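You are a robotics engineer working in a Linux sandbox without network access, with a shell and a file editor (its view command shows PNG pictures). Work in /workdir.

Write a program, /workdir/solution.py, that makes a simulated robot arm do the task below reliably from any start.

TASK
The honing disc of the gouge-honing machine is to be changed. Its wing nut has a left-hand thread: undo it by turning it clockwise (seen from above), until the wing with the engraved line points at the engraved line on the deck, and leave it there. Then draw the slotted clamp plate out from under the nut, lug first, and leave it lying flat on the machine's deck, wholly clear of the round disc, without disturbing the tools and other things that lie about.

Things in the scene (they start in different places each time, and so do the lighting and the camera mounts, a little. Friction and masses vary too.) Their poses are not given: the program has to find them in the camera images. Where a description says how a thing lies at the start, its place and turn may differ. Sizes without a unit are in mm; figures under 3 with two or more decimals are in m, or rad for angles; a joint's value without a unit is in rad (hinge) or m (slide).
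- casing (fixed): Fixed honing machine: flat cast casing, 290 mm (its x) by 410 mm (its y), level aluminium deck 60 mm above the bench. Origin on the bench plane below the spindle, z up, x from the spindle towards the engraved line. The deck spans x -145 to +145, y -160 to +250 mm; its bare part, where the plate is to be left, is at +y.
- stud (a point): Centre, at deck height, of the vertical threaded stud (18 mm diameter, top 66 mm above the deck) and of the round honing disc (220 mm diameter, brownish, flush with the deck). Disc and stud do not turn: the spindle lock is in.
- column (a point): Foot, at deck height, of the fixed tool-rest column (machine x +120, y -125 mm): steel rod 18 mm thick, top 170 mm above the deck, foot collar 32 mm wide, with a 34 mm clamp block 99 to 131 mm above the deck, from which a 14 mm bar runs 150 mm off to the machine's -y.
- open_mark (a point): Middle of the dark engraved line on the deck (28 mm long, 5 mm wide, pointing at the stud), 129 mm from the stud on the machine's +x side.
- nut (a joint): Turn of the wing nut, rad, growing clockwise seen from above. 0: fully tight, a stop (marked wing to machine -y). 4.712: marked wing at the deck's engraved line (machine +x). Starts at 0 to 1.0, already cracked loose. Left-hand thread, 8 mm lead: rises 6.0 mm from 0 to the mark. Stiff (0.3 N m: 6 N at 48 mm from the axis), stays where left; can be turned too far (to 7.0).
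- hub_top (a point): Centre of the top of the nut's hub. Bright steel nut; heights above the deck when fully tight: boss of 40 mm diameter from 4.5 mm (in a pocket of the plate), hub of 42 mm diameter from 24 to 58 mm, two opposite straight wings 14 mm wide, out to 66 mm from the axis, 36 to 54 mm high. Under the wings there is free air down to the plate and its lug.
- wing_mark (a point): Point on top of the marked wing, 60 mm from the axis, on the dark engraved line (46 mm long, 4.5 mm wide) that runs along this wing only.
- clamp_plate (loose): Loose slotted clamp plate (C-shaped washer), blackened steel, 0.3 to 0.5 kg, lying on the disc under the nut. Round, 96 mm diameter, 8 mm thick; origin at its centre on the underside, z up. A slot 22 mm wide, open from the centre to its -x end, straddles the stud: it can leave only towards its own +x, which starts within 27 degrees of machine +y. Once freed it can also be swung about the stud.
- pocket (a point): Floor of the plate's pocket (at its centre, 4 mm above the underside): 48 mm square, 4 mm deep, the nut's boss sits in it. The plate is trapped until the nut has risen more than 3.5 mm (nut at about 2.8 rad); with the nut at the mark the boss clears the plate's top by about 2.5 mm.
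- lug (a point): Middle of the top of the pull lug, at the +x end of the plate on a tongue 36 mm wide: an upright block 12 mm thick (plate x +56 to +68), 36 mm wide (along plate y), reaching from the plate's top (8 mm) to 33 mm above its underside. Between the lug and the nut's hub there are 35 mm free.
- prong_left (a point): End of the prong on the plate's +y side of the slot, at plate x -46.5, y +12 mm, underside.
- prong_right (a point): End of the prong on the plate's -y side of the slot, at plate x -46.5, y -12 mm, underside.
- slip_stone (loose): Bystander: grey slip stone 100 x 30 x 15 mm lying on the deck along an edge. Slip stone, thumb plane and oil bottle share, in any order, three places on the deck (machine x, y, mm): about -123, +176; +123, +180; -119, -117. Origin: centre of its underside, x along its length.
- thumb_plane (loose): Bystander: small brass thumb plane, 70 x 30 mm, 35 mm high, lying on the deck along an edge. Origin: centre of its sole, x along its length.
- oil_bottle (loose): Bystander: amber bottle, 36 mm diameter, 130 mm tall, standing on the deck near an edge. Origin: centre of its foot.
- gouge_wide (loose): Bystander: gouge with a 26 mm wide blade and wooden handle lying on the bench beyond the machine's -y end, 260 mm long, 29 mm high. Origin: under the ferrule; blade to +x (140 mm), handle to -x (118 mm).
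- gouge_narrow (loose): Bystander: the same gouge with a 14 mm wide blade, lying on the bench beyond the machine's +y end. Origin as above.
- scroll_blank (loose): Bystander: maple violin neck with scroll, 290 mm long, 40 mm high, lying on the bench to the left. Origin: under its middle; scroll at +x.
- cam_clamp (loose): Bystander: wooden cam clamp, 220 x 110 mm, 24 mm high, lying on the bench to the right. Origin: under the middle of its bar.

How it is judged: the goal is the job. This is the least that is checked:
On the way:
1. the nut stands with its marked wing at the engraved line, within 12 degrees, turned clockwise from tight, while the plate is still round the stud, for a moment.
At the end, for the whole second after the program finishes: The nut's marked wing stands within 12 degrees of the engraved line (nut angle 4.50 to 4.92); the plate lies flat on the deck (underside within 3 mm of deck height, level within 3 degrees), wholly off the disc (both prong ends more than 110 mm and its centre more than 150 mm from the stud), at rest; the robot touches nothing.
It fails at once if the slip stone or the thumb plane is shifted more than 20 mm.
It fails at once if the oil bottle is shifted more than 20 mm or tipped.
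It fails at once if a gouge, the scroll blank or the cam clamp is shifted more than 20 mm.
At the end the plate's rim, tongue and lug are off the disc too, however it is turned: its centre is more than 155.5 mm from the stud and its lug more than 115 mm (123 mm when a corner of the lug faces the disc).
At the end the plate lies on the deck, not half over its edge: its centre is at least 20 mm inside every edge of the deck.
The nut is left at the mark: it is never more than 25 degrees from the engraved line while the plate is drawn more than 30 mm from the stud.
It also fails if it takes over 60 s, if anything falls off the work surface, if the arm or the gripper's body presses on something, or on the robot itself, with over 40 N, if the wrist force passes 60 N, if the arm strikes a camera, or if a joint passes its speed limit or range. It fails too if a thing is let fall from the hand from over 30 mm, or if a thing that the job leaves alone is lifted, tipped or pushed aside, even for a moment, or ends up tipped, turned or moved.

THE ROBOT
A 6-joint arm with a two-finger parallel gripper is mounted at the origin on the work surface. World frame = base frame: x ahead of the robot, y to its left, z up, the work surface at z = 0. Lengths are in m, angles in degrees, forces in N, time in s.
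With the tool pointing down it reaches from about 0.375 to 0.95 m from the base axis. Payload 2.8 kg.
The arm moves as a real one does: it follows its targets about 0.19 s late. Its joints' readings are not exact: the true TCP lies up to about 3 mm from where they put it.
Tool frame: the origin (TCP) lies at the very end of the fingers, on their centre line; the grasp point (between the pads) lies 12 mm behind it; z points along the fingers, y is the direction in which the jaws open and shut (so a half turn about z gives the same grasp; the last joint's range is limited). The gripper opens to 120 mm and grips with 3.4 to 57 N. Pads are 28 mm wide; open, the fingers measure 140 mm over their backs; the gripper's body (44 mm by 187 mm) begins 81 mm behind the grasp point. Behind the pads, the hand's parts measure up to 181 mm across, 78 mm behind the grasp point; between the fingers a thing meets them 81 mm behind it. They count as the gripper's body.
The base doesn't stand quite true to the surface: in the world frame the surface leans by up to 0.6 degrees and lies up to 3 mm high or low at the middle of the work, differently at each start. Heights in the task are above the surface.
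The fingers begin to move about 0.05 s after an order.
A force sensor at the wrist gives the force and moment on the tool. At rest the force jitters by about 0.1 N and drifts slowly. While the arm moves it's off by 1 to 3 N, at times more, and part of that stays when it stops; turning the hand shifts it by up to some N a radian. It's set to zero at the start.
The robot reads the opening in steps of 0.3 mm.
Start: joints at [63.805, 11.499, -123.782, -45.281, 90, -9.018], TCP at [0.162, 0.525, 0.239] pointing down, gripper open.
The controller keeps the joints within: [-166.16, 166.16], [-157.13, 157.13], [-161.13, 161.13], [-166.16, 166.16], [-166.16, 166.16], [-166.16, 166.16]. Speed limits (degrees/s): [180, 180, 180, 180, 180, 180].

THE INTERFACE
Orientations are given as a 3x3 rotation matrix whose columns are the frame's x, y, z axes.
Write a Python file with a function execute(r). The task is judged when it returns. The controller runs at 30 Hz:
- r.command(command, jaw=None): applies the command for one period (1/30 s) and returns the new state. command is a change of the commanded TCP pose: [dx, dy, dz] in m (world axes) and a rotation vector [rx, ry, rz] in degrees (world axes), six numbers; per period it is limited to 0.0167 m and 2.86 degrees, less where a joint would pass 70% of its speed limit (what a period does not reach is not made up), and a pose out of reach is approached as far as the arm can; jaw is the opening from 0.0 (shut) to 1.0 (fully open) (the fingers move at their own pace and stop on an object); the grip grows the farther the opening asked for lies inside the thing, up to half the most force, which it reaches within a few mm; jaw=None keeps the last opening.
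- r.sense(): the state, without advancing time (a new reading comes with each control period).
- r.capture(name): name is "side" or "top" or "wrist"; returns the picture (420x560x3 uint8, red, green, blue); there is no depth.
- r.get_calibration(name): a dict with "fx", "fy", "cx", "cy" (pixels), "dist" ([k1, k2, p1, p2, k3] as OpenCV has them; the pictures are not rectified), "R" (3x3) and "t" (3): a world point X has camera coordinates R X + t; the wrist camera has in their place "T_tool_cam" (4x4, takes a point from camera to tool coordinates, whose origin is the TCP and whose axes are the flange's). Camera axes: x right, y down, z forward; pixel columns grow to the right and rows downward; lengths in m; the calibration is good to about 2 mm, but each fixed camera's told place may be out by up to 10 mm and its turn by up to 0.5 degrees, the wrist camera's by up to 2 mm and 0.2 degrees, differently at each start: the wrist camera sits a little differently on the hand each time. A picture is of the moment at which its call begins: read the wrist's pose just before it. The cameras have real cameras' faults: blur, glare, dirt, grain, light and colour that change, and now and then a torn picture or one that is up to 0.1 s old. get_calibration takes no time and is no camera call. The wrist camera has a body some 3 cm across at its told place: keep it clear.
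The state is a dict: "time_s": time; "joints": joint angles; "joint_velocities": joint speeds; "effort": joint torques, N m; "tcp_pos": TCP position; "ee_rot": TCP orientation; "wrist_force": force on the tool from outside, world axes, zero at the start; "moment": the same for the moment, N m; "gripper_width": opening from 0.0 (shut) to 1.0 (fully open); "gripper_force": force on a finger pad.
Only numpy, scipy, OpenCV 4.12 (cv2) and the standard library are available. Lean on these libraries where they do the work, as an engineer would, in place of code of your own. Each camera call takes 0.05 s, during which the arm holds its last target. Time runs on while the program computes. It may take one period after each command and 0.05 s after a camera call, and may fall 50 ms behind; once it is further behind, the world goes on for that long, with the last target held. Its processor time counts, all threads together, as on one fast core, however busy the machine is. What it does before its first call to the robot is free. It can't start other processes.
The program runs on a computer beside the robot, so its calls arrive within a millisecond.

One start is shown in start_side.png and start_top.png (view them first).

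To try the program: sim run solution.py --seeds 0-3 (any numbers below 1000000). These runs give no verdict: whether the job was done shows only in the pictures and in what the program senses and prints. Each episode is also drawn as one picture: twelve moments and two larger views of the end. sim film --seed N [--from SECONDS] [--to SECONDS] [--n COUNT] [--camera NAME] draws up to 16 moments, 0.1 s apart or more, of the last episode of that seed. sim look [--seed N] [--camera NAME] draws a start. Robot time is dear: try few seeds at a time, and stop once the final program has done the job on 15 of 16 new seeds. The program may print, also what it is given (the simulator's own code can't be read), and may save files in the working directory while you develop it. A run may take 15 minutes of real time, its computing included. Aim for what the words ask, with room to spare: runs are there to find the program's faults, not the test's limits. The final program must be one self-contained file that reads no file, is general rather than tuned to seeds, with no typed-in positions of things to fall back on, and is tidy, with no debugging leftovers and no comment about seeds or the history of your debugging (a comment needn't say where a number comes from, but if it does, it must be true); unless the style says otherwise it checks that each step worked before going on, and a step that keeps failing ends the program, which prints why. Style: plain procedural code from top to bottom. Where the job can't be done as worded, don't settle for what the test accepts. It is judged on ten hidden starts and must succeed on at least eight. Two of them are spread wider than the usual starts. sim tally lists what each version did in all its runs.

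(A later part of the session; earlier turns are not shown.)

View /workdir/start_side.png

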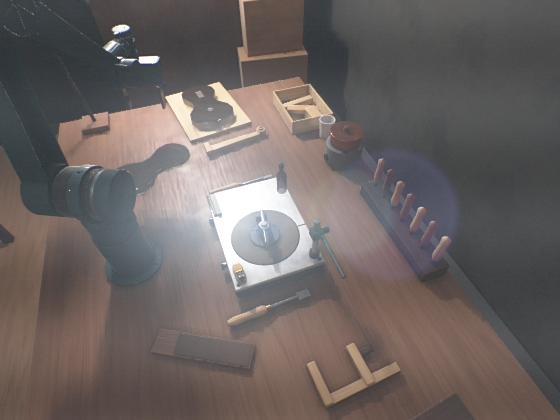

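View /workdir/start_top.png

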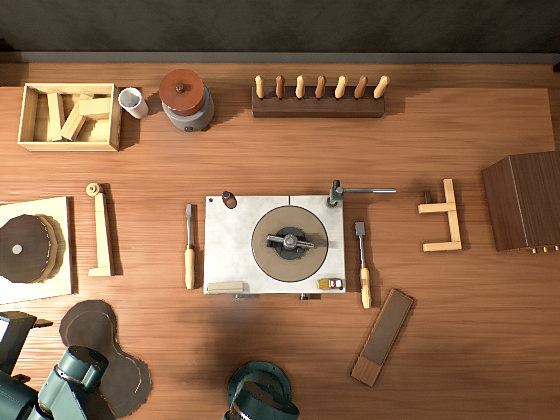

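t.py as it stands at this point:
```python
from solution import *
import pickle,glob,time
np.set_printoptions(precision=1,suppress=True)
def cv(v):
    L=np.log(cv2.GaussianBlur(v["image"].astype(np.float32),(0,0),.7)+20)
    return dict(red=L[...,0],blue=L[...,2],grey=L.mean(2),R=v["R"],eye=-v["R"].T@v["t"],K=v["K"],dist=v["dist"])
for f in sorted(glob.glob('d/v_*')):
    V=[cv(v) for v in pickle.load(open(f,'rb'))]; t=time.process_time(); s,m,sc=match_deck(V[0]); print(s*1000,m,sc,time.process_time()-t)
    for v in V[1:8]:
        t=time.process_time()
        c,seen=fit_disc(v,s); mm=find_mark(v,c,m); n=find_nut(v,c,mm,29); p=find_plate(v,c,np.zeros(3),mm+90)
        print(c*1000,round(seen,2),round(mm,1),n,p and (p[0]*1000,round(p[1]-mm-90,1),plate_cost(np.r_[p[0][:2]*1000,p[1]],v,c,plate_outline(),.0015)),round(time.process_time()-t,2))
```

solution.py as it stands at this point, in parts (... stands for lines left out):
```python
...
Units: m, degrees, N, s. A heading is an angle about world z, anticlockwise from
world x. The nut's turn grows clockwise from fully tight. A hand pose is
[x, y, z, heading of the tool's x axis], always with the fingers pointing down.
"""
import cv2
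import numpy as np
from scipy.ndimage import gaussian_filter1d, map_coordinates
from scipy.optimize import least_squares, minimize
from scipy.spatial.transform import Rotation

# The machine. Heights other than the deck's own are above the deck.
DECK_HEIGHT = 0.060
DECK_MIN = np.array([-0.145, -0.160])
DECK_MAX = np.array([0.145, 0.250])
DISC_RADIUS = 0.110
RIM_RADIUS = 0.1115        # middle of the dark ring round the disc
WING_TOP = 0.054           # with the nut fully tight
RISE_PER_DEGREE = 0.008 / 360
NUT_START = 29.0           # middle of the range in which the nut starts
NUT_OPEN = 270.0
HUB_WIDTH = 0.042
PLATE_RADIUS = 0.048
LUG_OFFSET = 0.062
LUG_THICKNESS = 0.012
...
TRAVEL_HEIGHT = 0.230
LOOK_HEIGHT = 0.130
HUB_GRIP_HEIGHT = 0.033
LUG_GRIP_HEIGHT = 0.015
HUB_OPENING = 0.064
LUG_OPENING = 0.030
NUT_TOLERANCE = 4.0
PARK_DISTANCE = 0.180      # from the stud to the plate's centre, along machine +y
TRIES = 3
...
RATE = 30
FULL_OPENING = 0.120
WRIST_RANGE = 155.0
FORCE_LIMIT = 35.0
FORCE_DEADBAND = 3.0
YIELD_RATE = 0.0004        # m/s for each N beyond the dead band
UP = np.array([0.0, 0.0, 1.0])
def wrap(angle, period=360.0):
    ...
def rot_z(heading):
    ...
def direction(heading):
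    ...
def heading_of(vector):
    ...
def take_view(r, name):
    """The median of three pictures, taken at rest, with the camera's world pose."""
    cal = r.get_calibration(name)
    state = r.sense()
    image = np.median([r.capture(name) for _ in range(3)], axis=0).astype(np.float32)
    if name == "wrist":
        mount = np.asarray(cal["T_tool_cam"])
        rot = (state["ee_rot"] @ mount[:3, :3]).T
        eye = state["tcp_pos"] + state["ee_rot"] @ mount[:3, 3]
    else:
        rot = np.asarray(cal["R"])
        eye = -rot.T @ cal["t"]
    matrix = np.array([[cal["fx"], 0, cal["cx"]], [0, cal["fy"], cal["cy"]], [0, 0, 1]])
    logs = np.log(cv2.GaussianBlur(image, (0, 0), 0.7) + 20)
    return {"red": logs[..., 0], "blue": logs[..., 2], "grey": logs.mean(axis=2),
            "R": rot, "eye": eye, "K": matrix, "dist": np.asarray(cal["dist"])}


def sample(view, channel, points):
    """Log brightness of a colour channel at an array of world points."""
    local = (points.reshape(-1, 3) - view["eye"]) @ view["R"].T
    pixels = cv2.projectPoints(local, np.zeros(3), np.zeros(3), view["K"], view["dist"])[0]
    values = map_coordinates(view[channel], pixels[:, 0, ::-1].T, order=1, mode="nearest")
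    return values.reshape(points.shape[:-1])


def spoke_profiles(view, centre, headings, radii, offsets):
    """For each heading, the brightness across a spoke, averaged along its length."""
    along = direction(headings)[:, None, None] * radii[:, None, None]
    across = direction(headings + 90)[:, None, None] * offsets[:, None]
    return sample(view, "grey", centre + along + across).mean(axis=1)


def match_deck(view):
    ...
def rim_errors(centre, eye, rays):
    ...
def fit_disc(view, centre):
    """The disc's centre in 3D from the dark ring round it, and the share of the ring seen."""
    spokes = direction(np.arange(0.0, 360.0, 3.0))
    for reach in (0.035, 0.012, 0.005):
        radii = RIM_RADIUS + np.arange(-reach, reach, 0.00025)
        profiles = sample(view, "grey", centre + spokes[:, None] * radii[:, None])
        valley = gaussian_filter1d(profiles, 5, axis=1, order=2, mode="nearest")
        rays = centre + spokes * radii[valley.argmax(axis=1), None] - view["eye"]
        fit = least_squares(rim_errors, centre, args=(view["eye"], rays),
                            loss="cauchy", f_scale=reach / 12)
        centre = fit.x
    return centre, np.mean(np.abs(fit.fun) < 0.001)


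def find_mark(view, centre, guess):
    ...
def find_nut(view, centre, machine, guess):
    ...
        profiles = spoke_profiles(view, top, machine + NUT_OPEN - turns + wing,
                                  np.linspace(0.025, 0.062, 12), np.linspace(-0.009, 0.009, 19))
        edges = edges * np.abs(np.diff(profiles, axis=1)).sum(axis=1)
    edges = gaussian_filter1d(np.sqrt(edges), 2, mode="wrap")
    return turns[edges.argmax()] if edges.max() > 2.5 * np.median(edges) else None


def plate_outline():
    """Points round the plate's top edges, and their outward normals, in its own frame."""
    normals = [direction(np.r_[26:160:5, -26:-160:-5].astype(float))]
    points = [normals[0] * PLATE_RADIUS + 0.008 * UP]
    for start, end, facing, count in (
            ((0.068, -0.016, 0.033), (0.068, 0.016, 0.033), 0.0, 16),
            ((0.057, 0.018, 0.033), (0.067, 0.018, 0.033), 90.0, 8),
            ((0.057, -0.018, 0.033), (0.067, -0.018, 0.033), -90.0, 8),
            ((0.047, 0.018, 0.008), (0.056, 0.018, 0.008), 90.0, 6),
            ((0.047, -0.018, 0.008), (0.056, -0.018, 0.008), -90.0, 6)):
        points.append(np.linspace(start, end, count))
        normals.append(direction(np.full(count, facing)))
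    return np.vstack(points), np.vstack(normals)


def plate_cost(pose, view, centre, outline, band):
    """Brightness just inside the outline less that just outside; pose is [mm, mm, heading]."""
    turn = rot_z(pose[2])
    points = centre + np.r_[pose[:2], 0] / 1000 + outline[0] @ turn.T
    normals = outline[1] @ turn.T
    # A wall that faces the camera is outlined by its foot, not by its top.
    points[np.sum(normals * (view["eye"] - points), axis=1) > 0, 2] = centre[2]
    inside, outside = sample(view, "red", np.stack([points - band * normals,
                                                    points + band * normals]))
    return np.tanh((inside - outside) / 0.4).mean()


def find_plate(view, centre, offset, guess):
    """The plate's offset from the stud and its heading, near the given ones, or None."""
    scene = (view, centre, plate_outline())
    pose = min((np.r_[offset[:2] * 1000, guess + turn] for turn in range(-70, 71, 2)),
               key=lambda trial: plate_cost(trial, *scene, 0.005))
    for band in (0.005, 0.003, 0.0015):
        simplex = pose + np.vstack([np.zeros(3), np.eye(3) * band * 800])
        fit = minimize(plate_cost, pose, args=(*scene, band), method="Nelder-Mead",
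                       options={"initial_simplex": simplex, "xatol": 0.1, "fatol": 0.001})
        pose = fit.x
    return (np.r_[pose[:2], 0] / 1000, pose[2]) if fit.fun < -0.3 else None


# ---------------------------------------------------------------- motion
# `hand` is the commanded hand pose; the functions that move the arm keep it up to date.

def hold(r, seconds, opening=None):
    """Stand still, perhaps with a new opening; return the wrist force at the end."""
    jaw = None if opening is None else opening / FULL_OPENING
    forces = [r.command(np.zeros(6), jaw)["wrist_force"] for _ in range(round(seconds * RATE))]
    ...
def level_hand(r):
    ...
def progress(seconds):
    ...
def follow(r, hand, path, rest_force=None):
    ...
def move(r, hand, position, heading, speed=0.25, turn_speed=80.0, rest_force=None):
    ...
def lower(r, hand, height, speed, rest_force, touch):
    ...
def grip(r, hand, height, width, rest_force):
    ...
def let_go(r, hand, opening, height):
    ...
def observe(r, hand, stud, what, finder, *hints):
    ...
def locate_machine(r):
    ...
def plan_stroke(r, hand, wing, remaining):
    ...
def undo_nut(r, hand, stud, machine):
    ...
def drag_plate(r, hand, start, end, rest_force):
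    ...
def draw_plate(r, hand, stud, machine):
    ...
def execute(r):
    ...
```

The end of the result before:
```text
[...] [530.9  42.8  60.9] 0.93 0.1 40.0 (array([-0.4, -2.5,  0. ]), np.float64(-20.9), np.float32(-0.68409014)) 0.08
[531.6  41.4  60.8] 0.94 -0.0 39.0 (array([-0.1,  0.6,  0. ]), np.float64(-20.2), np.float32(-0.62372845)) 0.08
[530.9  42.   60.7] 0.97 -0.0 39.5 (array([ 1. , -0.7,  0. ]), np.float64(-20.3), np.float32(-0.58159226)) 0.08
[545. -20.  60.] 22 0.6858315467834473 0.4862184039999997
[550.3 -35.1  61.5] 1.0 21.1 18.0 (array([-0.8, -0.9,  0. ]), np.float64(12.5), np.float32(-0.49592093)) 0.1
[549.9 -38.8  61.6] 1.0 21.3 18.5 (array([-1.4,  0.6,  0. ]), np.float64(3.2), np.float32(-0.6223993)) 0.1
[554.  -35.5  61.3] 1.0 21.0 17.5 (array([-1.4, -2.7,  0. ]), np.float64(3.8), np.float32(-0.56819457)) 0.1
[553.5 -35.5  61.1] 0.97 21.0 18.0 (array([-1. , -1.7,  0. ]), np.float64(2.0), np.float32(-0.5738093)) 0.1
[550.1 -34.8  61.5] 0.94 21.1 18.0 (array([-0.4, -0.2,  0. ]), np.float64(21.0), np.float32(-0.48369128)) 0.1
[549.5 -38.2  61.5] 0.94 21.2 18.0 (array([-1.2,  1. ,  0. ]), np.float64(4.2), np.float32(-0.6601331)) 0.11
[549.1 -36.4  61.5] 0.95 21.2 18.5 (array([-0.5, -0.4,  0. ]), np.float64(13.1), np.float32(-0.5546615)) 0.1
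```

```bash
cd /workdir; cat > wrap.txt <<'E'

import pickle
_exec=execute; _tv=take_view; _obs=observe; LOG=[]; VIEWS=[]; OBS=[]
class P:
    def __init__(s,r): s.r=r
    def __getattr__(s,n): return getattr(s.r,n)
    def command(s,c,jaw=None):
        t=s.r.command(c,jaw)
        LOG.append(np.r_[t["time_s"],t["tcp_pos"]*1000,t["joints"][5],t["wrist_force"],t["moment"][2],t["gripper_width"]*120,t["gripper_force"]]); return t
def take_view(r,n):
    v=_tv(r,n); VIEWS.append(v); return v
def observe(r,hand,stud,what,finder,*h):
    o=_obs(r,hand,stud,what,finder,*h); OBS.append((len(VIEWS)-1,finder.__name__,stud,h,o)); return o
def execute(r):
    _exec(P(r))
    c=OBS[0][2] if OBS else np.random.rand(3); name=f"d/r_{c[0]*1000:.0f}_{c[1]*1000:.0f}_{VIEWS[0]['eye'][0]*1e4:.0f}.pkl"; L=np.array(LOG)
    print(name,"views",len(VIEWS),"maxF",np.linalg.norm(L[:,5:8],axis=1).max().round(1),"j6",L[:,4].min().round(),L[:,4].max().round())
    pickle.dump((L,VIEWS,OBS),open(name,"wb"))
E
cat solution.py wrap.txt > dbg.py; sim run dbg.py --seeds 1-2; python3 -c "
import pickle,glob,numpy as np
np.set_printoptions(precision=1,suppress=True,linewidth=150,threshold=100000)
f=sorted(glob.glob('d/r_*'))[0];print(f);print(pickle.load(open(f,'rb'))[0][300::8])"
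```

```text
seed 1: ran (39.47 s, 0.53 s of it while the program computed)
  peaks (forces smoothed over 0.04 s; joint_speed as a share of its limit): {'wrist_N': 18.86, 'joint_speed': 0.44}
  printed:
    The nut starts 17.5 degrees from tight.
    The nut stands at 270.0 degrees (aimed at 270.0).
    The plate points 4.8 degrees from the machine's +y.
    The plate lies at machine x 1, y 177 mm.
    Done: the plate is out, the nut -0.5 degrees from the mark.
    d/r_545_-20_3082.pkl views 8 maxF 18.7 j6 -106.0 146.0
seed 2: ran (44.68 s, 0.63 s of it while the program computed)
  peaks (forces smoothed over 0.04 s; joint_speed as a share of its limit): {'wrist_N': 18.4, 'joint_speed': 0.44}
  printed:
    The nut starts 40.5 degrees from tight.
    The nut stands at 249.0 degrees (aimed at 250.0).
    The nut stands at 269.0 degrees (aimed at 270.0).
    The plate points -21.3 degrees from the machine's +y.
    The plate lies at machine x -1, y 187 mm.
    Done: the plate is out, the nut -1.0 degrees from the mark.
    d/r_540_45_3107.pkl views 9 maxF 18.6 j6 -94.0 155.0
seed 1 drawn, picture: /workdir/pics/film_6_1.png
seed 2 drawn, picture: /workdir/pics/film_6_2.png
2 run
d/r_540_45_3107.pkl
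[[ 11.1 532.2  42.1 130.4 -54.3  -0.3  -0.1   1.2   0.   63.9   0. ]
 [ 11.3 532.2  42.3 117.3 -54.3  -0.7  -0.3   0.1   0.   63.9   0. ]
 [ 11.6 532.2  42.4 104.3 -54.3   0.5   0.4  -0.1  -0.   63.9   0. ]
 [ 11.9 532.   42.4  95.7 -54.3   0.2  -0.2   0.6   0.   63.9   0. ]
 [ 12.2 532.3  42.4  95.1 -54.3   0.3   0.2   0.8   0.   57.8   0. ]
 [ 12.4 532.   42.8  95.  -54.4  -3.8   1.5   6.1   0.1  41.2  28.5]
 [ 12.7 531.9  42.8  95.  -54.4  -3.6   1.3   5.3   0.1  41.2  28.5]
 [ 12.9 531.9  42.8  95.  -54.4  -3.3   1.1   5.1   0.1  41.2  28.5]
 [ 13.2 531.9  42.7  95.1 -49.2  -2.6   0.5   5.6   0.3  41.2  28.5]
 [ 13.5 532.1  42.6  95.4 -36.   -3.6   0.1   9.8   0.3  41.2  28.6]
 [ 13.8 532.2  42.5  95.7 -21.5  -4.6  -1.4  12.4   0.3  41.2  28.6]
 [ 14.  532.   42.3  96.1  -6.9   1.5  -2.6   0.1   0.3  41.2  28.5]
 [ 14.3 532.   42.2  96.5   7.6   2.2  -2.2  -1.9   0.3  41.2  28.5]
 [ 14.6 532.   41.9  96.8  22.2  -0.2  -2.9  -1.6   0.3  41.2  28.5]
 [ 14.8 531.9  41.8  97.1  36.8  -0.8  -3.2  -0.2   0.3  41.2  28.5]
 [ 15.1 531.8  41.6  97.4  51.3  -2.   -3.4   1.8   0.3  41.2  28.5]
 [ 15.3 531.6  41.4  97.7  65.9  -3.3  -2.8   3.2   0.3  41.2  28.5]
 [ 15.6 531.4  41.4  98.   80.4  -1.8  -4.3   2.8   0.3  41.2  28.5]
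 [ 15.9 531.1  41.4  98.4  95.   -2.   -2.5   3.1   0.3  41.2  28.5]
 [ 16.1 530.9  41.5  98.7 109.6  -4.2  -3.2   2.8   0.3  41.2  28.5]
 [ 16.4 530.7  41.6  99.  124.1  -3.2  -3.    3.7   0.3  41.2  28.5]
 [ 16.7 530.5  41.8  99.4 138.7  -2.7  -2.2   0.7   0.3  41.2  28.5]
 [ 16.9 530.4  41.9  99.6 151.2  -1.2  -2.3   1.8   0.3  41.2  28.5]
 [ 17.2 530.   42.   99.9 154.6   9.1  -1.9 -14.3   0.3  41.2  28.4]
 [ 17.5 530.5  42.1 101.7 155.   -0.5  -0.4  -0.1  -0.   61.6   0. ]
 [ 17.8 530.6  42.4 102.6 155.   -0.4   0.3  -0.   -0.   63.9   0. ]
 [ 18.  530.   42.4 103.3 155.   -0.5  -0.2   0.7   0.   63.9   0. ]
 [ 18.3 526.3  42.1 126.9 155.    0.7   0.8   0.8  -0.   63.9   0. ]
 [ 18.6 526.   42.2 170.  155.    0.1   1.8  -0.7   0.   63.9   0. ]
 [ 18.8 527.8  42.  188.2 155.    0.3   0.9   0.8  -0.   77.4   0. ]
 [ 19.1 529.4  41.5 190.  155.   -0.1   0.2   0.3  -0.  119.4   0. ]
 [ 19.6 530.2  41.3 190.9 155.   -0.1   0.5   0.4  -0.  113.7   0. ]
 [ 19.8 530.3  41.3 190.9 154.    0.1   0.3   0.7  -0.   65.    0. ]
 [ 20.1 531.1  41.3 190.8 140.6  -0.6   0.4   1.1   0.   63.9   0. ]
 [ 20.4 533.5  41.  186.7 120.    0.4  -0.8   0.5   0.   63.9   0. ]
 [ 20.6 534.6  40.9 181.4  98.8   0.1   1.9   0.5   0.   63.9   0. ]
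 [ 20.9 535.1  40.9 175.5  77.5  -0.7  -0.8   1.3  -0.   63.9   0. ]
 [ 21.1 535.4  40.9 169.6  56.2  -1.6  -0.2   0.7   0.   63.9   0. ]
 [ 21.4 535.8  41.  163.7  34.9  -0.3   0.4   0.6  -0.   63.9   0. ]
 [ 21.7 536.1  41.  157.8  13.7  -2.2   0.1   2.3  -0.   63.9   0. ]
 [ 21.9 536.5  40.9 151.8  -7.6   0.   -1.5   0.8  -0.   63.9   0. ]
 [ 22.2 536.6  40.9 147.3 -22.9   0.4  -0.1   0.9   0.   63.9   0. ]
 [ 22.5 534.2  41.1 143.7 -25.6   0.    0.    0.    0.   63.9   0. ]
 [ 22.8 532.7  41.2 141.4 -25.8  -0.3  -0.    0.7  -0.   63.9   0. ]
 [ 23.  532.5  41.6 135.  -25.9  -0.4   0.1   1.4  -0.   63.9   0. ]
 [ 23.3 532.2  42.3 122.1 -25.9  -0.5   0.2   0.9  -0.   63.9   0. ]
 [ 23.6 532.2  42.4 108.9 -25.9   0.4  -0.4   0.5   0.   63.9   0. ]
 [ 23.8 532.   42.4 100.4 -25.9  -0.1  -0.2   0.9  -0.   63.9   0. ]
 [ 24.1 532.3  42.4  99.8 -25.9   0.1   0.    0.9   0.   57.8   0. ]
 [ 24.4 532.3  42.5  99.7 -25.9  -0.8   0.    2.3   0.   41.2  28.5]
 [ 24.6 532.3  42.5  99.7 -25.9  -1.2   0.2   3.1  -0.   41.2  28.5]
 [ 24.9 532.3  42.5  99.7 -25.9  -1.4   0.4   3.7  -0.   41.2  28.5]
 [ 25.1 532.3  42.5  99.8 -20.9  -2.1   0.6   4.    0.3  41.2  28.5]
 [ 25.4 532.5  42.3 100.   -9.4  -4.4  -0.8   8.6   0.3  41.2  28.6]
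 [ 25.7 532.4  42.2 100.1  -5.4  -3.6  -1.3  10.    0.3  41.2  28.6]
 [ 25.9 531.3  42.5  99.1  -4.9  -0.4  -0.1   0.3  -0.   59.3   0. ]
 [ 26.2 531.1  42.6  98.9  -4.9  -0.5   0.1   0.2   0.   63.9   0. ]
 [ 26.5 531.7  42.5 100.7  -4.9   0.2   0.1   0.4   0.   63.9   0. ]
 [ 26.8 528.9  42.7 119.7  -4.8   0.3  -0.5   0.7  -0.   63.9   0. ]
 [ 27.  528.1  42.8 161.5  -4.8  -0.7   1.3  -0.8  -0.   63.9   0. ]
 [ 27.3 529.3  42.7 187.3  -4.8   0.3   0.4  -0.1  -0.   65.    0. ]
 [ 27.6 530.7  42.6 189.8  -4.8  -0.4  -0.1   0.6  -0.  118.    0. ]
 [ 28.  531.7  42.5 190.9  -4.8  -0.1   0.    0.6  -0.  120.    0. ]
 [ 28.3 531.8  42.5 191.   -4.8  -0.3  -0.    0.6   0.  120.    0. ]
 [ 28.6 532.2  42.5 191.3  -4.8  -0.    0.1   0.6  -0.  120.    0. ]
 [ 28.8 532.3  42.5 191.3  -4.8  -0.1   0.    0.4  -0.  120.    0. ]
 [ 29.2 532.2  42.5 191.3  -4.8  -0.3   0.    0.6   0.   88.9   0. ]
 [ 29.5 533.5  47.3 187.6  -2.    0.8   0.1   1.4  -0.   31.4   0. ]
 [ 29.8 542.8  70.2 166.3   9.3  -1.    0.4   0.4  -0.   29.9   0. ]
 [ 30.  551.   92.2 145.5  19.9   0.1  -0.8  -0.1  -0.   29.9   0. ]
 [ 30.3 553.7  96.7 141.8  22.1  -0.1  -0.2   0.5  -0.   29.9   0. ]
 [ 30.6 554.   97.1 141.2  22.3  -0.1  -0.2   0.6  -0.   29.9   0. ]
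 [ 30.8 554.9  97.2 139.1  22.3  -0.4  -0.2   0.8  -0.   29.9   0. ]
 [ 31.1 556.9  97.1 129.   22.3  -0.4  -0.9   0.6  -0.   29.9   0. ]
 [ 31.4 555.1  97.1 114.9  22.3   0.2  -0.1   1.3  -0.   29.9   0. ]
 [ 31.6 554.4  97.1 101.6  22.3   0.2  -0.4   1.2  -0.   29.9   0. ]
 [ 31.9 554.3  97.1  88.5  22.3  -0.3   0.4   0.6  -0.   29.9   0. ]
 [ 32.2 553.9  97.1  77.8  22.3  -0.3   0.6   0.2  -0.   29.9   0. ]
 [ 32.4 554.1  97.   76.2  22.3  -0.2   0.3   0.5  -0.   29.9   0. ]
 [ 32.7 554.2  97.8  76.2  22.3   0.1   1.9   0.9  -0.   11.8  28.5]
 [ 33.  554.2  97.8  76.2  22.3  -0.8   2.    2.   -0.   11.8  28.5]
 [ 33.2 554.2  97.8  76.2  22.3  -0.8   2.9   2.8  -0.   11.8  28.5]
 [ 33.5 553.7  98.   76.2  21.1   0.9   3.5   4.3  -0.1  11.8  28.5]
 [ 33.8 550.1  99.5  76.2  15.9   1.3   2.6  13.7  -0.1  11.8  28.5]
 [ 34.  543.5 101.2  76.2   9.5   3.9   3.4  10.5   0.   11.8  28.5]
 [ 34.3 536.7 102.1  76.2   3.7   3.5   3.7   8.2   0.   11.8  28.5]
 [ 34.6 534.3 102.3  76.2   1.8   2.2   3.4   5.7   0.   11.8  28.5]
 [ 34.8 533.3 105.1  76.2   2.1   0.1  -2.7   8.1  -0.   11.8  28.5]
 [ 35.1 531.1 119.7  76.3   3.6   0.7  -2.    4.4   0.1  11.8  28.5]
 [ 35.4 531.1 137.   76.6   5.3   2.1   0.8  -2.7   0.3  11.8  28.5]
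 [ 35.6 531.8 154.4  78.2   7.2  -0.2   0.6  -3.6  -0.   11.8  28.5]
 [ 35.9 533.9 170.5  81.1   8.8  -0.2   0.6  -3.3  -0.   11.8  28.5]
 [ 36.2 533.5 186.4  79.5  10.4  -0.3   1.2  -4.   -0.   11.8  28.5]
 [ 36.4 533.3 202.3  78.9  12.   -0.3  -1.2  -4.7   0.   11.8  28.5]
 [ 36.7 533.1 218.3  78.6  13.6  -0.1   0.2  -3.6  -0.   11.8  28.5]
 [ 37.  533.  234.3  78.5  15.1  -0.3   0.9  -3.8  -0.   11.8  28.5]
 [ 37.2 532.9 250.2  78.3  16.6  -0.4  -0.   -4.   -0.   11.8  28.5]
 [ 37.5 532.9 266.1  78.1  18.1   0.1   0.4  -3.5  -0.   11.8  28.5]
 [ 37.8 532.7 280.8  78.   19.4   0.5   0.3  -3.9  -0.   11.8  28.5]
 [ 38.  532.7 285.1  77.9  19.8  -0.3  -0.1  -3.3  -0.   11.8  28.5]
 [ 38.3 532.8 285.3  77.9  19.9  -0.2  -0.1  -3.6  -0.   11.8  28.5]
 [ 38.6 532.7 285.4  77.5  19.9  -0.2   0.2  -3.   -0.   11.8  28.5]
 [ 38.8 533.5 285.6  77.4  19.9  -1.6  -0.5   5.1  -0.   11.8  28.5]
 [ 39.1 532.8 285.3  75.4  19.9   0.1  -0.1   0.3   0.   29.6   0. ]
 [ 39.4 533.3 285.5  76.   19.9  -0.1  -0.1   0.9  -0.   29.9   0. ]
 [ 39.6 532.9 285.2  76.5  19.9   0.5  -0.4  -0.6  -0.   29.9   0. ]
 [ 39.9 532.5 285.1 111.8  19.9  -1.7  -0.5   0.9  -0.   29.9   0. ]
 [ 40.2 531.6 284.8 158.1  19.9  -0.5  -0.9  -1.3  -0.   29.9   0. ]
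 [ 40.4 531.5 284.8 205.7  19.9  -0.7   2.    0.6  -0.   29.9   0. ]
 [ 40.7 531.6 284.8 253.3  19.9  -0.    0.8   1.7  -0.   29.9   0. ]
 [ 41.  532.  285.  285.3  19.9  -0.3  -0.1   1.1   0.   29.9   0. ]
 [ 41.2 532.  285.  289.5  19.9   0.   -0.1   0.8  -0.   89.2   0. ]
 [ 41.5 531.9 257.4 291.5  17.1   0.5  -0.3   0.6   0.  119.7   0. ]
 [ 41.8 531.9 195.6 291.5  11.3  -0.7   1.2  -0.7   0.  120.    0. ]
 [ 42.  531.8 143.6 291.8   6.1  -0.4  -0.7   0.4  -0.  120.    0. ]
 [ 42.3 531.8 133.4 291.1   4.9  -0.1   0.1   1.    0.  120.    0. ]
 [ 42.7 531.9 132.4 290.9   4.8  -0.1   0.1   0.6  -0.  120.    0. ]
 [ 43.  532.  132.5 291.    4.8  -0.1   0.1   0.8  -0.  120.    0. ]]
```

View /workdir/pics/film_6_2.png

```bash
cd /workdir; cat > ov.py <<'E'
from solution import *
import pickle,glob,sys,os
T=[]
for f in sorted(glob.glob('d/r_*'),key=os.path.getmtime)[-int(sys.argv[1]):]:
    L,V,O=pickle.load(open(f,'rb'))
    for i,n,stud,h,(c,res) in O:
        if n!="find_plate": continue
        v=V[i]; res=find_plate(v,c,*h); pose=np.r_[res[0][:2]*1000,res[1]]
        print(f,pose.round(1),plate_cost(pose,v,c,plate_outline(),.0015))
        im=np.clip(np.exp(np.dstack([v["blue"],3*v["grey"]-v["blue"]-v["red"],v["red"]]))-20,0,255).astype(np.uint8)
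        P,N=plate_outline();R=rot_z(res[1]);P=c+res[0]+P@R.T;N=N@R.T;P[(N*(v["eye"]-P)).sum(1)>0,2]=c[2]
        uv=cv2.projectPoints((P-v["eye"])@v["R"].T,np.zeros(3),np.zeros(3),v["K"],v["dist"])[0][:,0]
        m=(uv.max(0)+uv.min(0))/2;k=320/np.ptp(uv,axis=0).max()
        im=cv2.warpAffine(im,np.c_[np.eye(2)*k,200-k*m],(400,400),flags=cv2.INTER_CUBIC)
        for p in (uv-m)*k+200: cv2.circle(im,tuple(p.round().astype(int)),1,(0,255,0),-1)
        T.append(im)
while len(T)%4:T.append(T[0]*0)
cv2.imwrite("m.png",np.vstack([np.hstack(T[i:i+4]) for i in range(0,len(T),4)]))
E
python3 ov.py 2; python3 -c "
import pickle,glob,numpy as np
np.set_printoptions(precision=1,suppress=True,linewidth=150,threshold=100000)
F=sorted(glob.glob('d/r_*'))
L=pickle.load(open(F[0],'rb'))[0];print(L[(L[:,0]>34.9)&(L[:,0]<36.2)])
L=pickle.load(open(F[1],'rb'))[0];print(L[L[:,10]>1][::6])"
```

View /workdir/m.png

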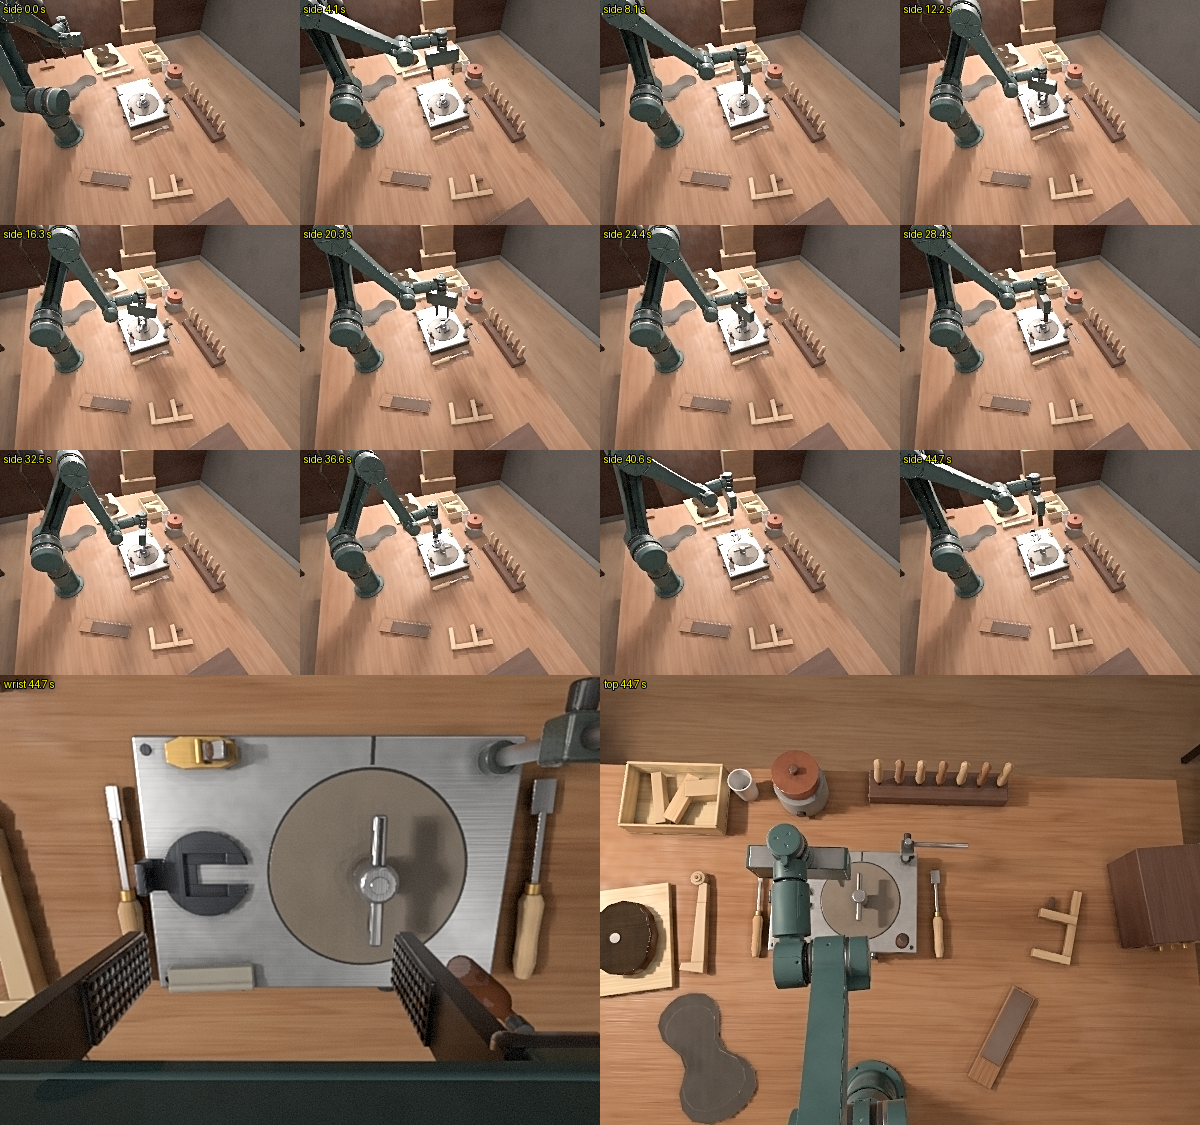

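```text
d/r_545_-20_3082.pkl [ -1.1  -0.9 115.8] -0.4953022
d/r_545_-20_3082.pkl [-62.1 165.2 110.4] -0.8145028
d/r_540_45_3107.pkl [-0.4 -3.1 68.8] -0.6712582
d/r_540_45_3107.pkl [ -1.8 187.1  90.3] -0.42483613
[[ 34.9 532.6 108.4  76.3   2.4  -0.3  -1.9   7.5  -0.   11.8  28.5]
 [ 34.9 532.3 110.1  76.3   2.6  -0.6  -2.4   8.    0.   11.8  28.5]
 [ 35.  531.9 111.9  76.3   2.8   0.2  -1.9   7.8  -0.   11.8  28.5]
 [ 35.  531.6 113.8  76.3   3.   -0.8  -1.8   7.4  -0.   11.8  28.5]
 [ 35.  531.3 115.7  76.3   3.2  -0.7  -2.1   6.4  -0.   11.8  28.5]
 [ 35.1 531.3 117.7  76.3   3.4   0.3  -2.3   5.1   0.   11.8  28.5]
 [ 35.1 531.1 119.7  76.3   3.6   0.7  -2.    4.4   0.1  11.8  28.5]
 [ 35.1 531.1 121.6  76.4   3.8   1.3  -1.7   2.8   0.1  11.8  28.5]
 [ 35.2 531.  123.6  76.4   4.    1.6  -1.3   2.1   0.2  11.8  28.5]
 [ 35.2 531.  125.6  76.4   4.2   2.4  -1.9   1.7   0.2  11.8  28.5]
 [ 35.2 531.1 127.7  76.4   4.4   3.   -2.1   1.1   0.2  11.8  28.5]
 [ 35.3 531.1 129.7  76.4   4.7   3.   -3.   -0.1   0.2  11.8  28.5]
 [ 35.3 531.1 132.1  76.5   4.9   2.9  -1.7  -0.7   0.2  11.8  28.5]
 [ 35.3 531.1 134.6  76.5   5.1   2.6  -0.9  -2.4   0.3  11.8  28.5]
 [ 35.4 531.1 137.   76.6   5.3   2.1   0.8  -2.7   0.3  11.8  28.5]
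 [ 35.4 531.1 139.3  76.7   5.6   2.    1.1  -2.9   0.3  11.8  28.5]
 [ 35.4 531.2 141.4  76.9   5.8   1.9   1.1  -3.1   0.2  11.8  28.5]
 [ 35.5 531.3 143.7  77.1   6.    1.2  -0.1  -3.7   0.2  11.8  28.5]
 [ 35.5 531.4 145.9  77.3   6.3   0.7  -0.   -3.8   0.1  11.8  28.5]
 [ 35.5 531.5 148.1  77.5   6.5   0.7   0.6  -3.6   0.1  11.8  28.5]
 [ 35.6 531.6 150.2  77.8   6.7  -0.1  -0.3  -3.5   0.1  11.8  28.5]
 [ 35.6 531.7 152.3  78.    7.   -0.2   0.   -3.2  -0.   11.8  28.5]
 [ 35.6 531.8 154.4  78.2   7.2  -0.2   0.6  -3.6  -0.   11.8  28.5]
 [ 35.7 532.  156.5  78.5   7.4  -0.1   0.8  -3.7  -0.   11.8  28.5]
 [ 35.7 532.3 158.4  78.9   7.6  -0.4   0.4  -4.4  -0.   11.8  28.5]
 [ 35.7 532.7 160.5  79.4   7.8   0.3  -0.3  -5.1  -0.   11.8  28.5]
 [ 35.8 532.8 162.6  79.6   8.    0.9  -0.3  -4.5  -0.   11.8  28.5]
 [ 35.8 532.9 164.6  79.8   8.2   0.6  -0.7  -4.6  -0.   11.8  28.5]
 [ 35.8 533.  166.5  80.    8.4  -0.1  -0.3  -5.2  -0.   11.8  28.5]
 [ 35.9 533.2 168.5  80.4   8.6  -0.6   1.4  -3.4  -0.   11.8  28.5]
 [ 35.9 533.9 170.5  81.1   8.8  -0.2   0.6  -3.3  -0.   11.8  28.5]
 [ 35.9 534.6 172.7  81.6   9.    0.1   0.3  -3.5  -0.   11.8  28.5]
 [ 36.  534.7 174.6  81.5   9.2   0.1  -0.1  -2.7  -0.   11.8  28.5]
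 [ 36.  534.4 176.6  81.    9.4   0.5   0.   -2.8  -0.   11.8  28.5]
 [ 36.  534.  178.5  80.5   9.6  -0.8   0.3  -3.5  -0.   11.8  28.5]
 [ 36.1 533.7 180.5  80.1   9.8  -0.6   0.5  -4.3  -0.   11.8  28.5]
 [ 36.1 533.5 182.4  79.8  10.   -0.8   1.2  -4.5  -0.   11.8  28.5]
 [ 36.1 533.5 184.4  79.6  10.2  -0.7   0.8  -3.9  -0.   11.8  28.5]
 [ 36.2 533.5 186.4  79.5  10.4  -0.3   1.2  -4.   -0.   11.8  28.5]]
[[  12.9  552.   -37.    95.3 -106.3   -2.8    1.8    3.8   -0.    42.3    3.1]
 [  13.1  551.6  -37.    95.2 -106.3   -3.7    0.9    5.8   -0.1   41.2   28.5]
 [  13.3  551.6  -37.    95.2 -106.3   -3.4    0.6    4.7   -0.    41.2   28.5]
 [  13.5  551.6  -37.    95.2 -106.3   -3.5    0.6    4.6   -0.1   41.2   28.5]
 [  13.7  551.6  -37.    95.2 -106.1   -3.6    0.2    4.5    0.2   41.2   28.5]
 [  13.9  551.6  -37.    95.3 -101.1   -2.9    0.2    6.2    0.3   41.2   28.5]
 [  14.1  551.6  -37.    95.5  -91.4   -4.5    0.2    9.9    0.3   41.2   28.6]
 [  14.3  551.6  -37.    95.7  -80.6   -7.3    0.8   14.4    0.3   41.2   28.6]
 [  14.5  551.3  -37.    96.1  -69.6   -0.5    0.1    1.1    0.3   41.2   28.5]
 [  14.7  551.2  -36.9   96.3  -58.6    1.1   -0.8   -2.     0.3   41.2   28.5]
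 [  14.9  551.2  -36.9   96.6  -47.6    1.1   -1.1   -2.9    0.3   41.2   28.4]
 [  15.1  551.1  -36.9   96.8  -36.7    1.    -0.4   -2.3    0.3   41.2   28.5]
 [  15.3  551.1  -36.8   97.1  -25.7    1.4    0.3   -2.8    0.3   41.2   28.5]
 [  15.5  551.   -36.8   97.3  -14.7    0.5    1.7   -1.1    0.3   41.2   28.5]
 [  15.7  551.   -36.8   97.6   -3.7    1.3    1.6   -2.1    0.3   41.2   28.5]
 [  15.9  551.   -36.8   97.8    7.2    2.2    1.9   -0.6    0.3   41.2   28.5]
 [  16.1  551.   -36.7   98.1   18.2    1.1    1.4   -1.3    0.3   41.2   28.5]
 [  16.3  550.9  -36.6   98.3   29.2    2.7    3.     0.3    0.3   41.2   28.6]
 [  16.5  550.9  -36.6   98.5   40.2    2.1    1.9   -0.7    0.3   41.2   28.6]
 [  16.7  550.9  -36.4   98.8   51.2    3.3    3.2    0.1    0.3   41.2   28.6]
 [  16.9  551.   -36.3   99.    62.1    4.9    1.8    1.1    0.3   41.2   28.6]
 [  17.1  551.   -36.3   99.3   73.1    4.2    1.6    0.2    0.3   41.2   28.6]
 [  17.3  551.1  -36.2   99.5   84.1    4.6   -0.2   -1.4    0.3   41.2   28.6]
 [  17.5  551.2  -36.2   99.7   95.1    5.6    0.5    0.1    0.3   41.2   28.5]
 [  17.7  551.3  -36.1  100.   106.1    5.9    1.7   -0.3    0.3   41.2   28.5]
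 [  17.9  551.4  -36.2  100.3  117.     6.2    0.2   -0.5    0.3   41.2   28.5]
 [  18.1  551.5  -36.2  100.5  128.     6.    -0.6    0.1    0.3   41.2   28.5]
 [  18.3  551.6  -36.3  100.7  138.6    6.6   -0.1    0.1    0.3   41.2   28.5]
 [  18.5  551.6  -36.3  100.8  144.5    5.4   -0.6    1.3    0.3   41.2   28.5]
 [  18.7  551.6  -36.3  100.9  145.8    5.8   -1.     1.1    0.3   41.2   28.5]
 [  27.8  523.7   18.    76.8  -33.3   -0.6   -0.3   -0.2   -0.    11.8   28.5]
 [  28.   523.7   18.    76.8  -33.3   -1.     0.1    1.5   -0.    11.8   28.5]
 [  28.2  523.7   18.    76.8  -33.3   -1.2    0.     2.    -0.    11.8   28.5]
 [  28.4  523.7   18.    76.8  -33.3   -1.3    0.1    2.4   -0.    11.8   28.5]
 [  28.6  524.    18.4   76.7  -32.3    0.2   -1.     3.4    0.    11.8   28.5]
 [  28.8  526.2   19.7   76.7  -29.6   -1.1   -0.1    2.8   -0.    11.8   28.5]
 [  29.   527.9   20.2   76.7  -28.4   -1.1   -0.1    2.1    0.    11.8   28.5]
 [  29.2  528.    21.5   76.7  -28.    -0.9   -1.2    1.4   -0.1   11.8   28.5]
 [  29.4  526.6   27.7   76.7  -27.    -4.8   -5.6   10.4   -0.5   11.8   28.5]
 [  29.6  523.5   37.4   76.7  -25.8   -3.9   -7.    16.8   -0.6   11.8   28.6]
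 [  29.8  518.5   49.3   76.8  -24.7   -3.8   -4.5   12.2   -0.4   11.8   28.5]
 [  30.   513.4   61.1   76.9  -23.6   -0.3   -2.3    6.7   -0.2   11.8   28.5]
 [  30.2  508.5   72.8   76.9  -22.5   -0.3   -1.3    2.4   -0.    11.8   28.5]
 [  30.4  501.9   84.5   77.4  -21.2    0.7   -0.3   -1.7   -0.    11.8   28.5]
 [  30.6  497.5   95.8   78.1  -19.9    0.     0.    -3.7   -0.    11.8   28.5]
 [  30.8  494.3  106.9   79.1  -18.6   -1.5   -0.3   -4.2    0.    11.8   28.5]
 [  31.   490.4  118.    79.4  -17.3    0.2   -0.4   -4.6   -0.    11.8   28.5]
 [  31.2  486.3  129.1   79.5  -16.    -0.8   -0.3   -4.4   -0.    11.8   28.5]
 [  31.4  482.2  140.2   79.4  -14.7   -0.5   -0.    -2.6   -0.    11.8   28.5]
 [  31.6  478.1  151.4   79.4  -13.3   -0.     0.2   -3.1   -0.    11.8   28.5]
 [  31.8  473.9  162.5   79.4  -12.    -0.3   -0.3   -3.3   -0.    11.8   28.5]
 [  32.   469.7  173.7   79.4  -10.6   -0.8    0.4   -4.    -0.    11.8   28.5]
 [  32.2  465.9  183.6   79.4   -9.4   -0.5    0.1   -4.1   -0.    11.8   28.5]
 [  32.4  464.5  187.2   79.4   -9.    -0.7    0.1   -3.3   -0.    11.8   28.5]
 [  32.6  464.3  187.6   79.4   -8.9   -0.4   -0.1   -3.7   -0.    11.8   28.5]
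 [  32.8  464.3  187.7   79.4   -8.9   -0.5   -0.    -3.5   -0.    11.8   28.5]
 [  33.   464.7  187.8   79.8   -8.9   -0.4    0.1   -3.5   -0.    11.8   28.5]
 [  33.2  465.3  187.9   80.2   -8.9   -0.6    0.1   -3.1    0.    11.8   28.5]
 [  33.4  464.5  187.6   77.8   -8.9   -0.5   -0.1   -3.5   -0.    11.8   28.5]
 [  33.6  465.1  187.7   77.2   -8.9   -1.7    0.3    2.7   -0.    11.8   28.5]]
```

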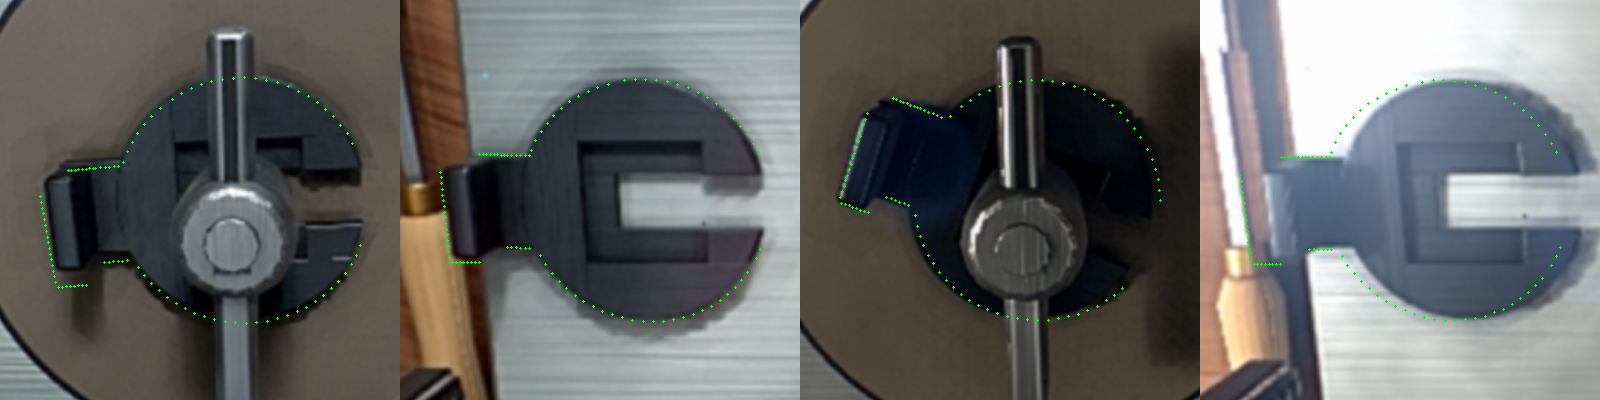

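```bash
cd /workdir; python3 - <<'E'
s=open('solution.py').read()
a=s.index('    logs = np.log(');b=s.index('def spoke_profiles')
s=s[:a]+'''    image = cv2.undistort(image, matrix, np.asarray(cal["dist"]))
    logs = np.log(cv2.GaussianBlur(image, (0, 0), 0.6) + 20)
    return {"red": logs[..., 0], "blue": logs[..., 2], "grey": logs.mean(axis=2),
            "brown": logs[..., 0] - logs[..., 2], "eye": eye, "projection": matrix @ rot}


def sample(view, channel, points):
    """A channel of a view (log brightness or log colour ratio) at an array of world points."""
    u, v, depth = np.moveaxis((points - view["eye"]) @ view["projection"].T, -1, 0)
    return map_coordinates(view[channel], [v / depth, u / depth], order=1, mode="nearest")


'''+s[b:]
a=s.index('def plate_outline');b=s.index('# ---------------------------------------------------------------- motion')
s=s[:a]+'''def plate_outline():
    """Points round the plate's top edges, and their outward normals, in its own frame."""
    rim = direction(np.arange(26.0, 162.0, 5.0))
    points, normals = [rim * PLATE_RADIUS + 0.008 * UP], [rim]
    for start, end, facing, count in (
            ((0.068, 0.001, 0.031), (0.068, 0.015, 0.031), 0.0, 8),        # lug, end
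            ((0.057, 0.018, 0.031), (0.066, 0.018, 0.031), 90.0, 8),       # lug, side
            ((0.047, 0.018, 0.008), (0.056, 0.018, 0.008), 90.0, 6),       # tongue
            ((-0.044, 0.011, 0.008), (-0.032, 0.011, 0.008), -90.0, 4)):   # slot
        points.append(np.linspace(start, end, count))
        normals.append(direction(np.full(count, facing)))
    half = np.stack([np.vstack(points), np.vstack(normals)])
    return np.concatenate([half, half * [1, -1, 1]], axis=1)


def plate_scores(view, centre, offsets, heading):
    """For each offset: how much darker and less brown it is inside the outline than outside."""
    outline, normals = plate_outline() @ rot_z(heading).T
    points = centre + offsets[:, None] + outline
    # A wall that faces the camera is outlined by its foot, not by its top.
    points[np.sum(normals * (view["eye"] - points), axis=2) > 0, 2] = centre[2]
    scores = 0.0
    for channel, band, contrast in (("red", 0.0012, 0.3), ("brown", 0.0025, 0.15)):
        step = (sample(view, channel, points + band * normals)
                - sample(view, channel, points - band * normals))
        scores = scores + np.tanh(step / contrast).mean(axis=1)
    return scores


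def find_plate(view, centre, offset, heading):
    """The plate's offset from the stud and its heading, near the given ones, or None."""
    grid = np.mgrid[-5:6, -5:6, 0:1].reshape(3, -1).T
    for cell, turns in ((0.0015, np.arange(-60, 61, 1.5)), (0.0004, np.arange(-3, 3.1, 0.3))):
        offsets, headings = offset + cell * grid, heading + turns
        scores = np.array([plate_scores(view, centre, offsets, trial) for trial in headings])
        row, col = np.unravel_index(scores.argmax(), scores.shape)
        offset, heading = offsets[col], headings[row]
    return (offset, heading) if scores.max() > 0.4 else None


'''+s[b:]
s=s.replace("least_squares, minimize","least_squares")
open('solution.py','w').write(s)
o=open('ov.py').read()
o=o.replace('v=V[i];','v=up(V[i]);').replace('plate_cost(pose,v,c,plate_outline(),.0015)','plate_scores(v,c,res[0][None],res[1]).round(2)')
o=o.replace('uv=cv2.projectPoints((P-v["eye"])@v["R"].T,np.zeros(3),np.zeros(3),v["K"],v["dist"])[0][:,0]','uv=(P-v["eye"])@v["projection"].T;uv=uv[:,:2]/uv[:,2:]')
up='''def up(v):
    if "projection" in v: return v
    w={k:cv2.undistort(v[k],v["K"],v["dist"]) for k in ("red","blue","grey")}
    return dict(w,brown=w["red"]-w["blue"],eye=v["eye"],projection=v["K"]@v["R"])
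'''
open('ov.py','w').write(o.replace('T=[]\n',up+'T=[]\n'))
t=open('t.py').read().replace('def cv(',up+'def cv(').replace('[cv(v) for','[up(cv(v)) for').replace('plate_cost(np.r_[p[0][:2]*1000,p[1]],v,c,plate_outline(),.0015)','plate_scores(v,c,p[0][None],p[1])[0]')
open('t.py','w').write(t)
E
python3 t.py; python3 ov.py 2
```

View /workdir/m.png

```text
[ 525. -115.   60.] -22 0.7620046734809875 0.38751471000000004
[ 522.1 -116.    64.1] 1.0 -21.7 46.0 (array([ 0.4, -0.7,  0. ]), np.float64(2.7), np.float32(1.4068077)) 0.25
[ 521.2 -118.1   63.9] 1.0 -21.8 45.5 (array([ 0.4, -1.1,  0. ]), np.float64(2.7), np.float32(1.3722969)) 0.25
[ 524.1 -116.9   64.1] 1.0 -21.7 47.0 (array([ 0. , -1.1,  0. ]), np.float64(3.3), np.float32(1.5524569)) 0.25
[ 523.4 -116.7   64.2] 0.94 -21.8 47.5 (array([ 0. , -1.1,  0. ]), np.float64(3.0), np.float32(1.5957325)) 0.26
[ 521.9 -116.2   64.2] 0.97 -21.8 46.5 (array([ 0.4, -0.4,  0. ]), np.float64(2.7), np.float32(1.516362)) 0.25
[ 521.3 -117.7   63.9] 0.95 -21.6 45.0 (array([ 0.4, -0.7,  0. ]), np.float64(2.4), np.float32(1.4098672)) 0.25
[ 521.3 -116.8   64.1] 0.95 -21.8 46.0 (array([ 0.8, -0.4,  0. ]), np.float64(2.7), np.float32(1.5292146)) 0.26
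[540.  45.  60.] -2 0.7009708285331726 0.412575876
[530.8  42.5  60.8] 1.0 0.1 40.5 (array([ 0. , -2.6,  0. ]), np.float64(-21.3), np.float32(1.4395828)) 0.25
[532.1  41.1  60.8] 1.0 -0.0 39.0 (array([-0.8, -0.8,  0. ]), np.float64(-19.8), np.float32(1.4673862)) 0.27
[532.5  43.3  61.3] 1.0 0.2 39.0 (array([-1.1, -2.3,  0. ]), np.float64(-26.1), np.float32(1.2839677)) 0.26
[532.3  43.4  61.2] 0.96 0.2 39.5 (array([-0.8, -3.5,  0. ]), np.float64(-24.0), np.float32(1.1399839)) 0.27
[530.9  42.8  60.9] 0.94 0.1 40.0 (array([ 0.8, -0.4,  0. ]), np.float64(-20.4), np.float32(1.6119888)) 0.27
[531.6  41.4  60.7] 0.94 -0.0 38.5 (array([-1.1, -1.9,  0. ]), np.float64(-20.4), np.float32(1.5134449)) 0.28
[530.9  42.   60.7] 0.97 0.1 40.0 (array([ 0.4, -1.1,  0. ]), np.float64(-23.7), np.float32(1.391701)) 0.28
[545. -20.  60.] 22 0.6858315467834473 0.420460072
[550.4 -35.   61.4] 1.0 21.1 18.0 (array([-0.8, -0.4,  0. ]), np.float64(-2.4), np.float32(1.2779839)) 0.26
[549.9 -38.8  61.5] 1.0 21.3 18.5 (array([-0.7,  0.4,  0. ]), np.float64(3.6), np.float32(1.4548948)) 0.25
[554.  -35.5  61.2] 1.0 21.0 17.5 (array([-1.1, -1.1,  0. ]), np.float64(2.1), np.float32(1.3324492)) 0.24
[553.5 -35.5  61.1] 0.97 21.0 18.0 (array([-0.7, -1.1,  0. ]), np.float64(2.1), np.float32(1.3394184)) 0.23
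[550.1 -34.8  61.4] 0.94 21.1 18.0 (array([-0.8, -0.4,  0. ]), np.float64(0.3), np.float32(1.4567444)) 0.23
[549.5 -38.3  61.4] 0.94 21.2 18.0 (array([-0.7,  0.4,  0. ]), np.float64(1.5), np.float32(1.3668312)) 0.25
[549.1 -36.4  61.5] 0.95 21.2 18.5 (array([-1.2, -0.4,  0. ]), np.float64(0.0), np.float32(1.3720601)) 0.26
d/r_545_-20_3082.pkl [ -1.5  -0.8 111.3] [1.44]
d/r_545_-20_3082.pkl [-61.9 166.1 111.3] [1.51]
d/r_540_45_3107.pkl [-0.4 -3.  68.8] [1.58]
d/r_540_45_3107.pkl [ -1.  178.5  90.1] [1.42]
```

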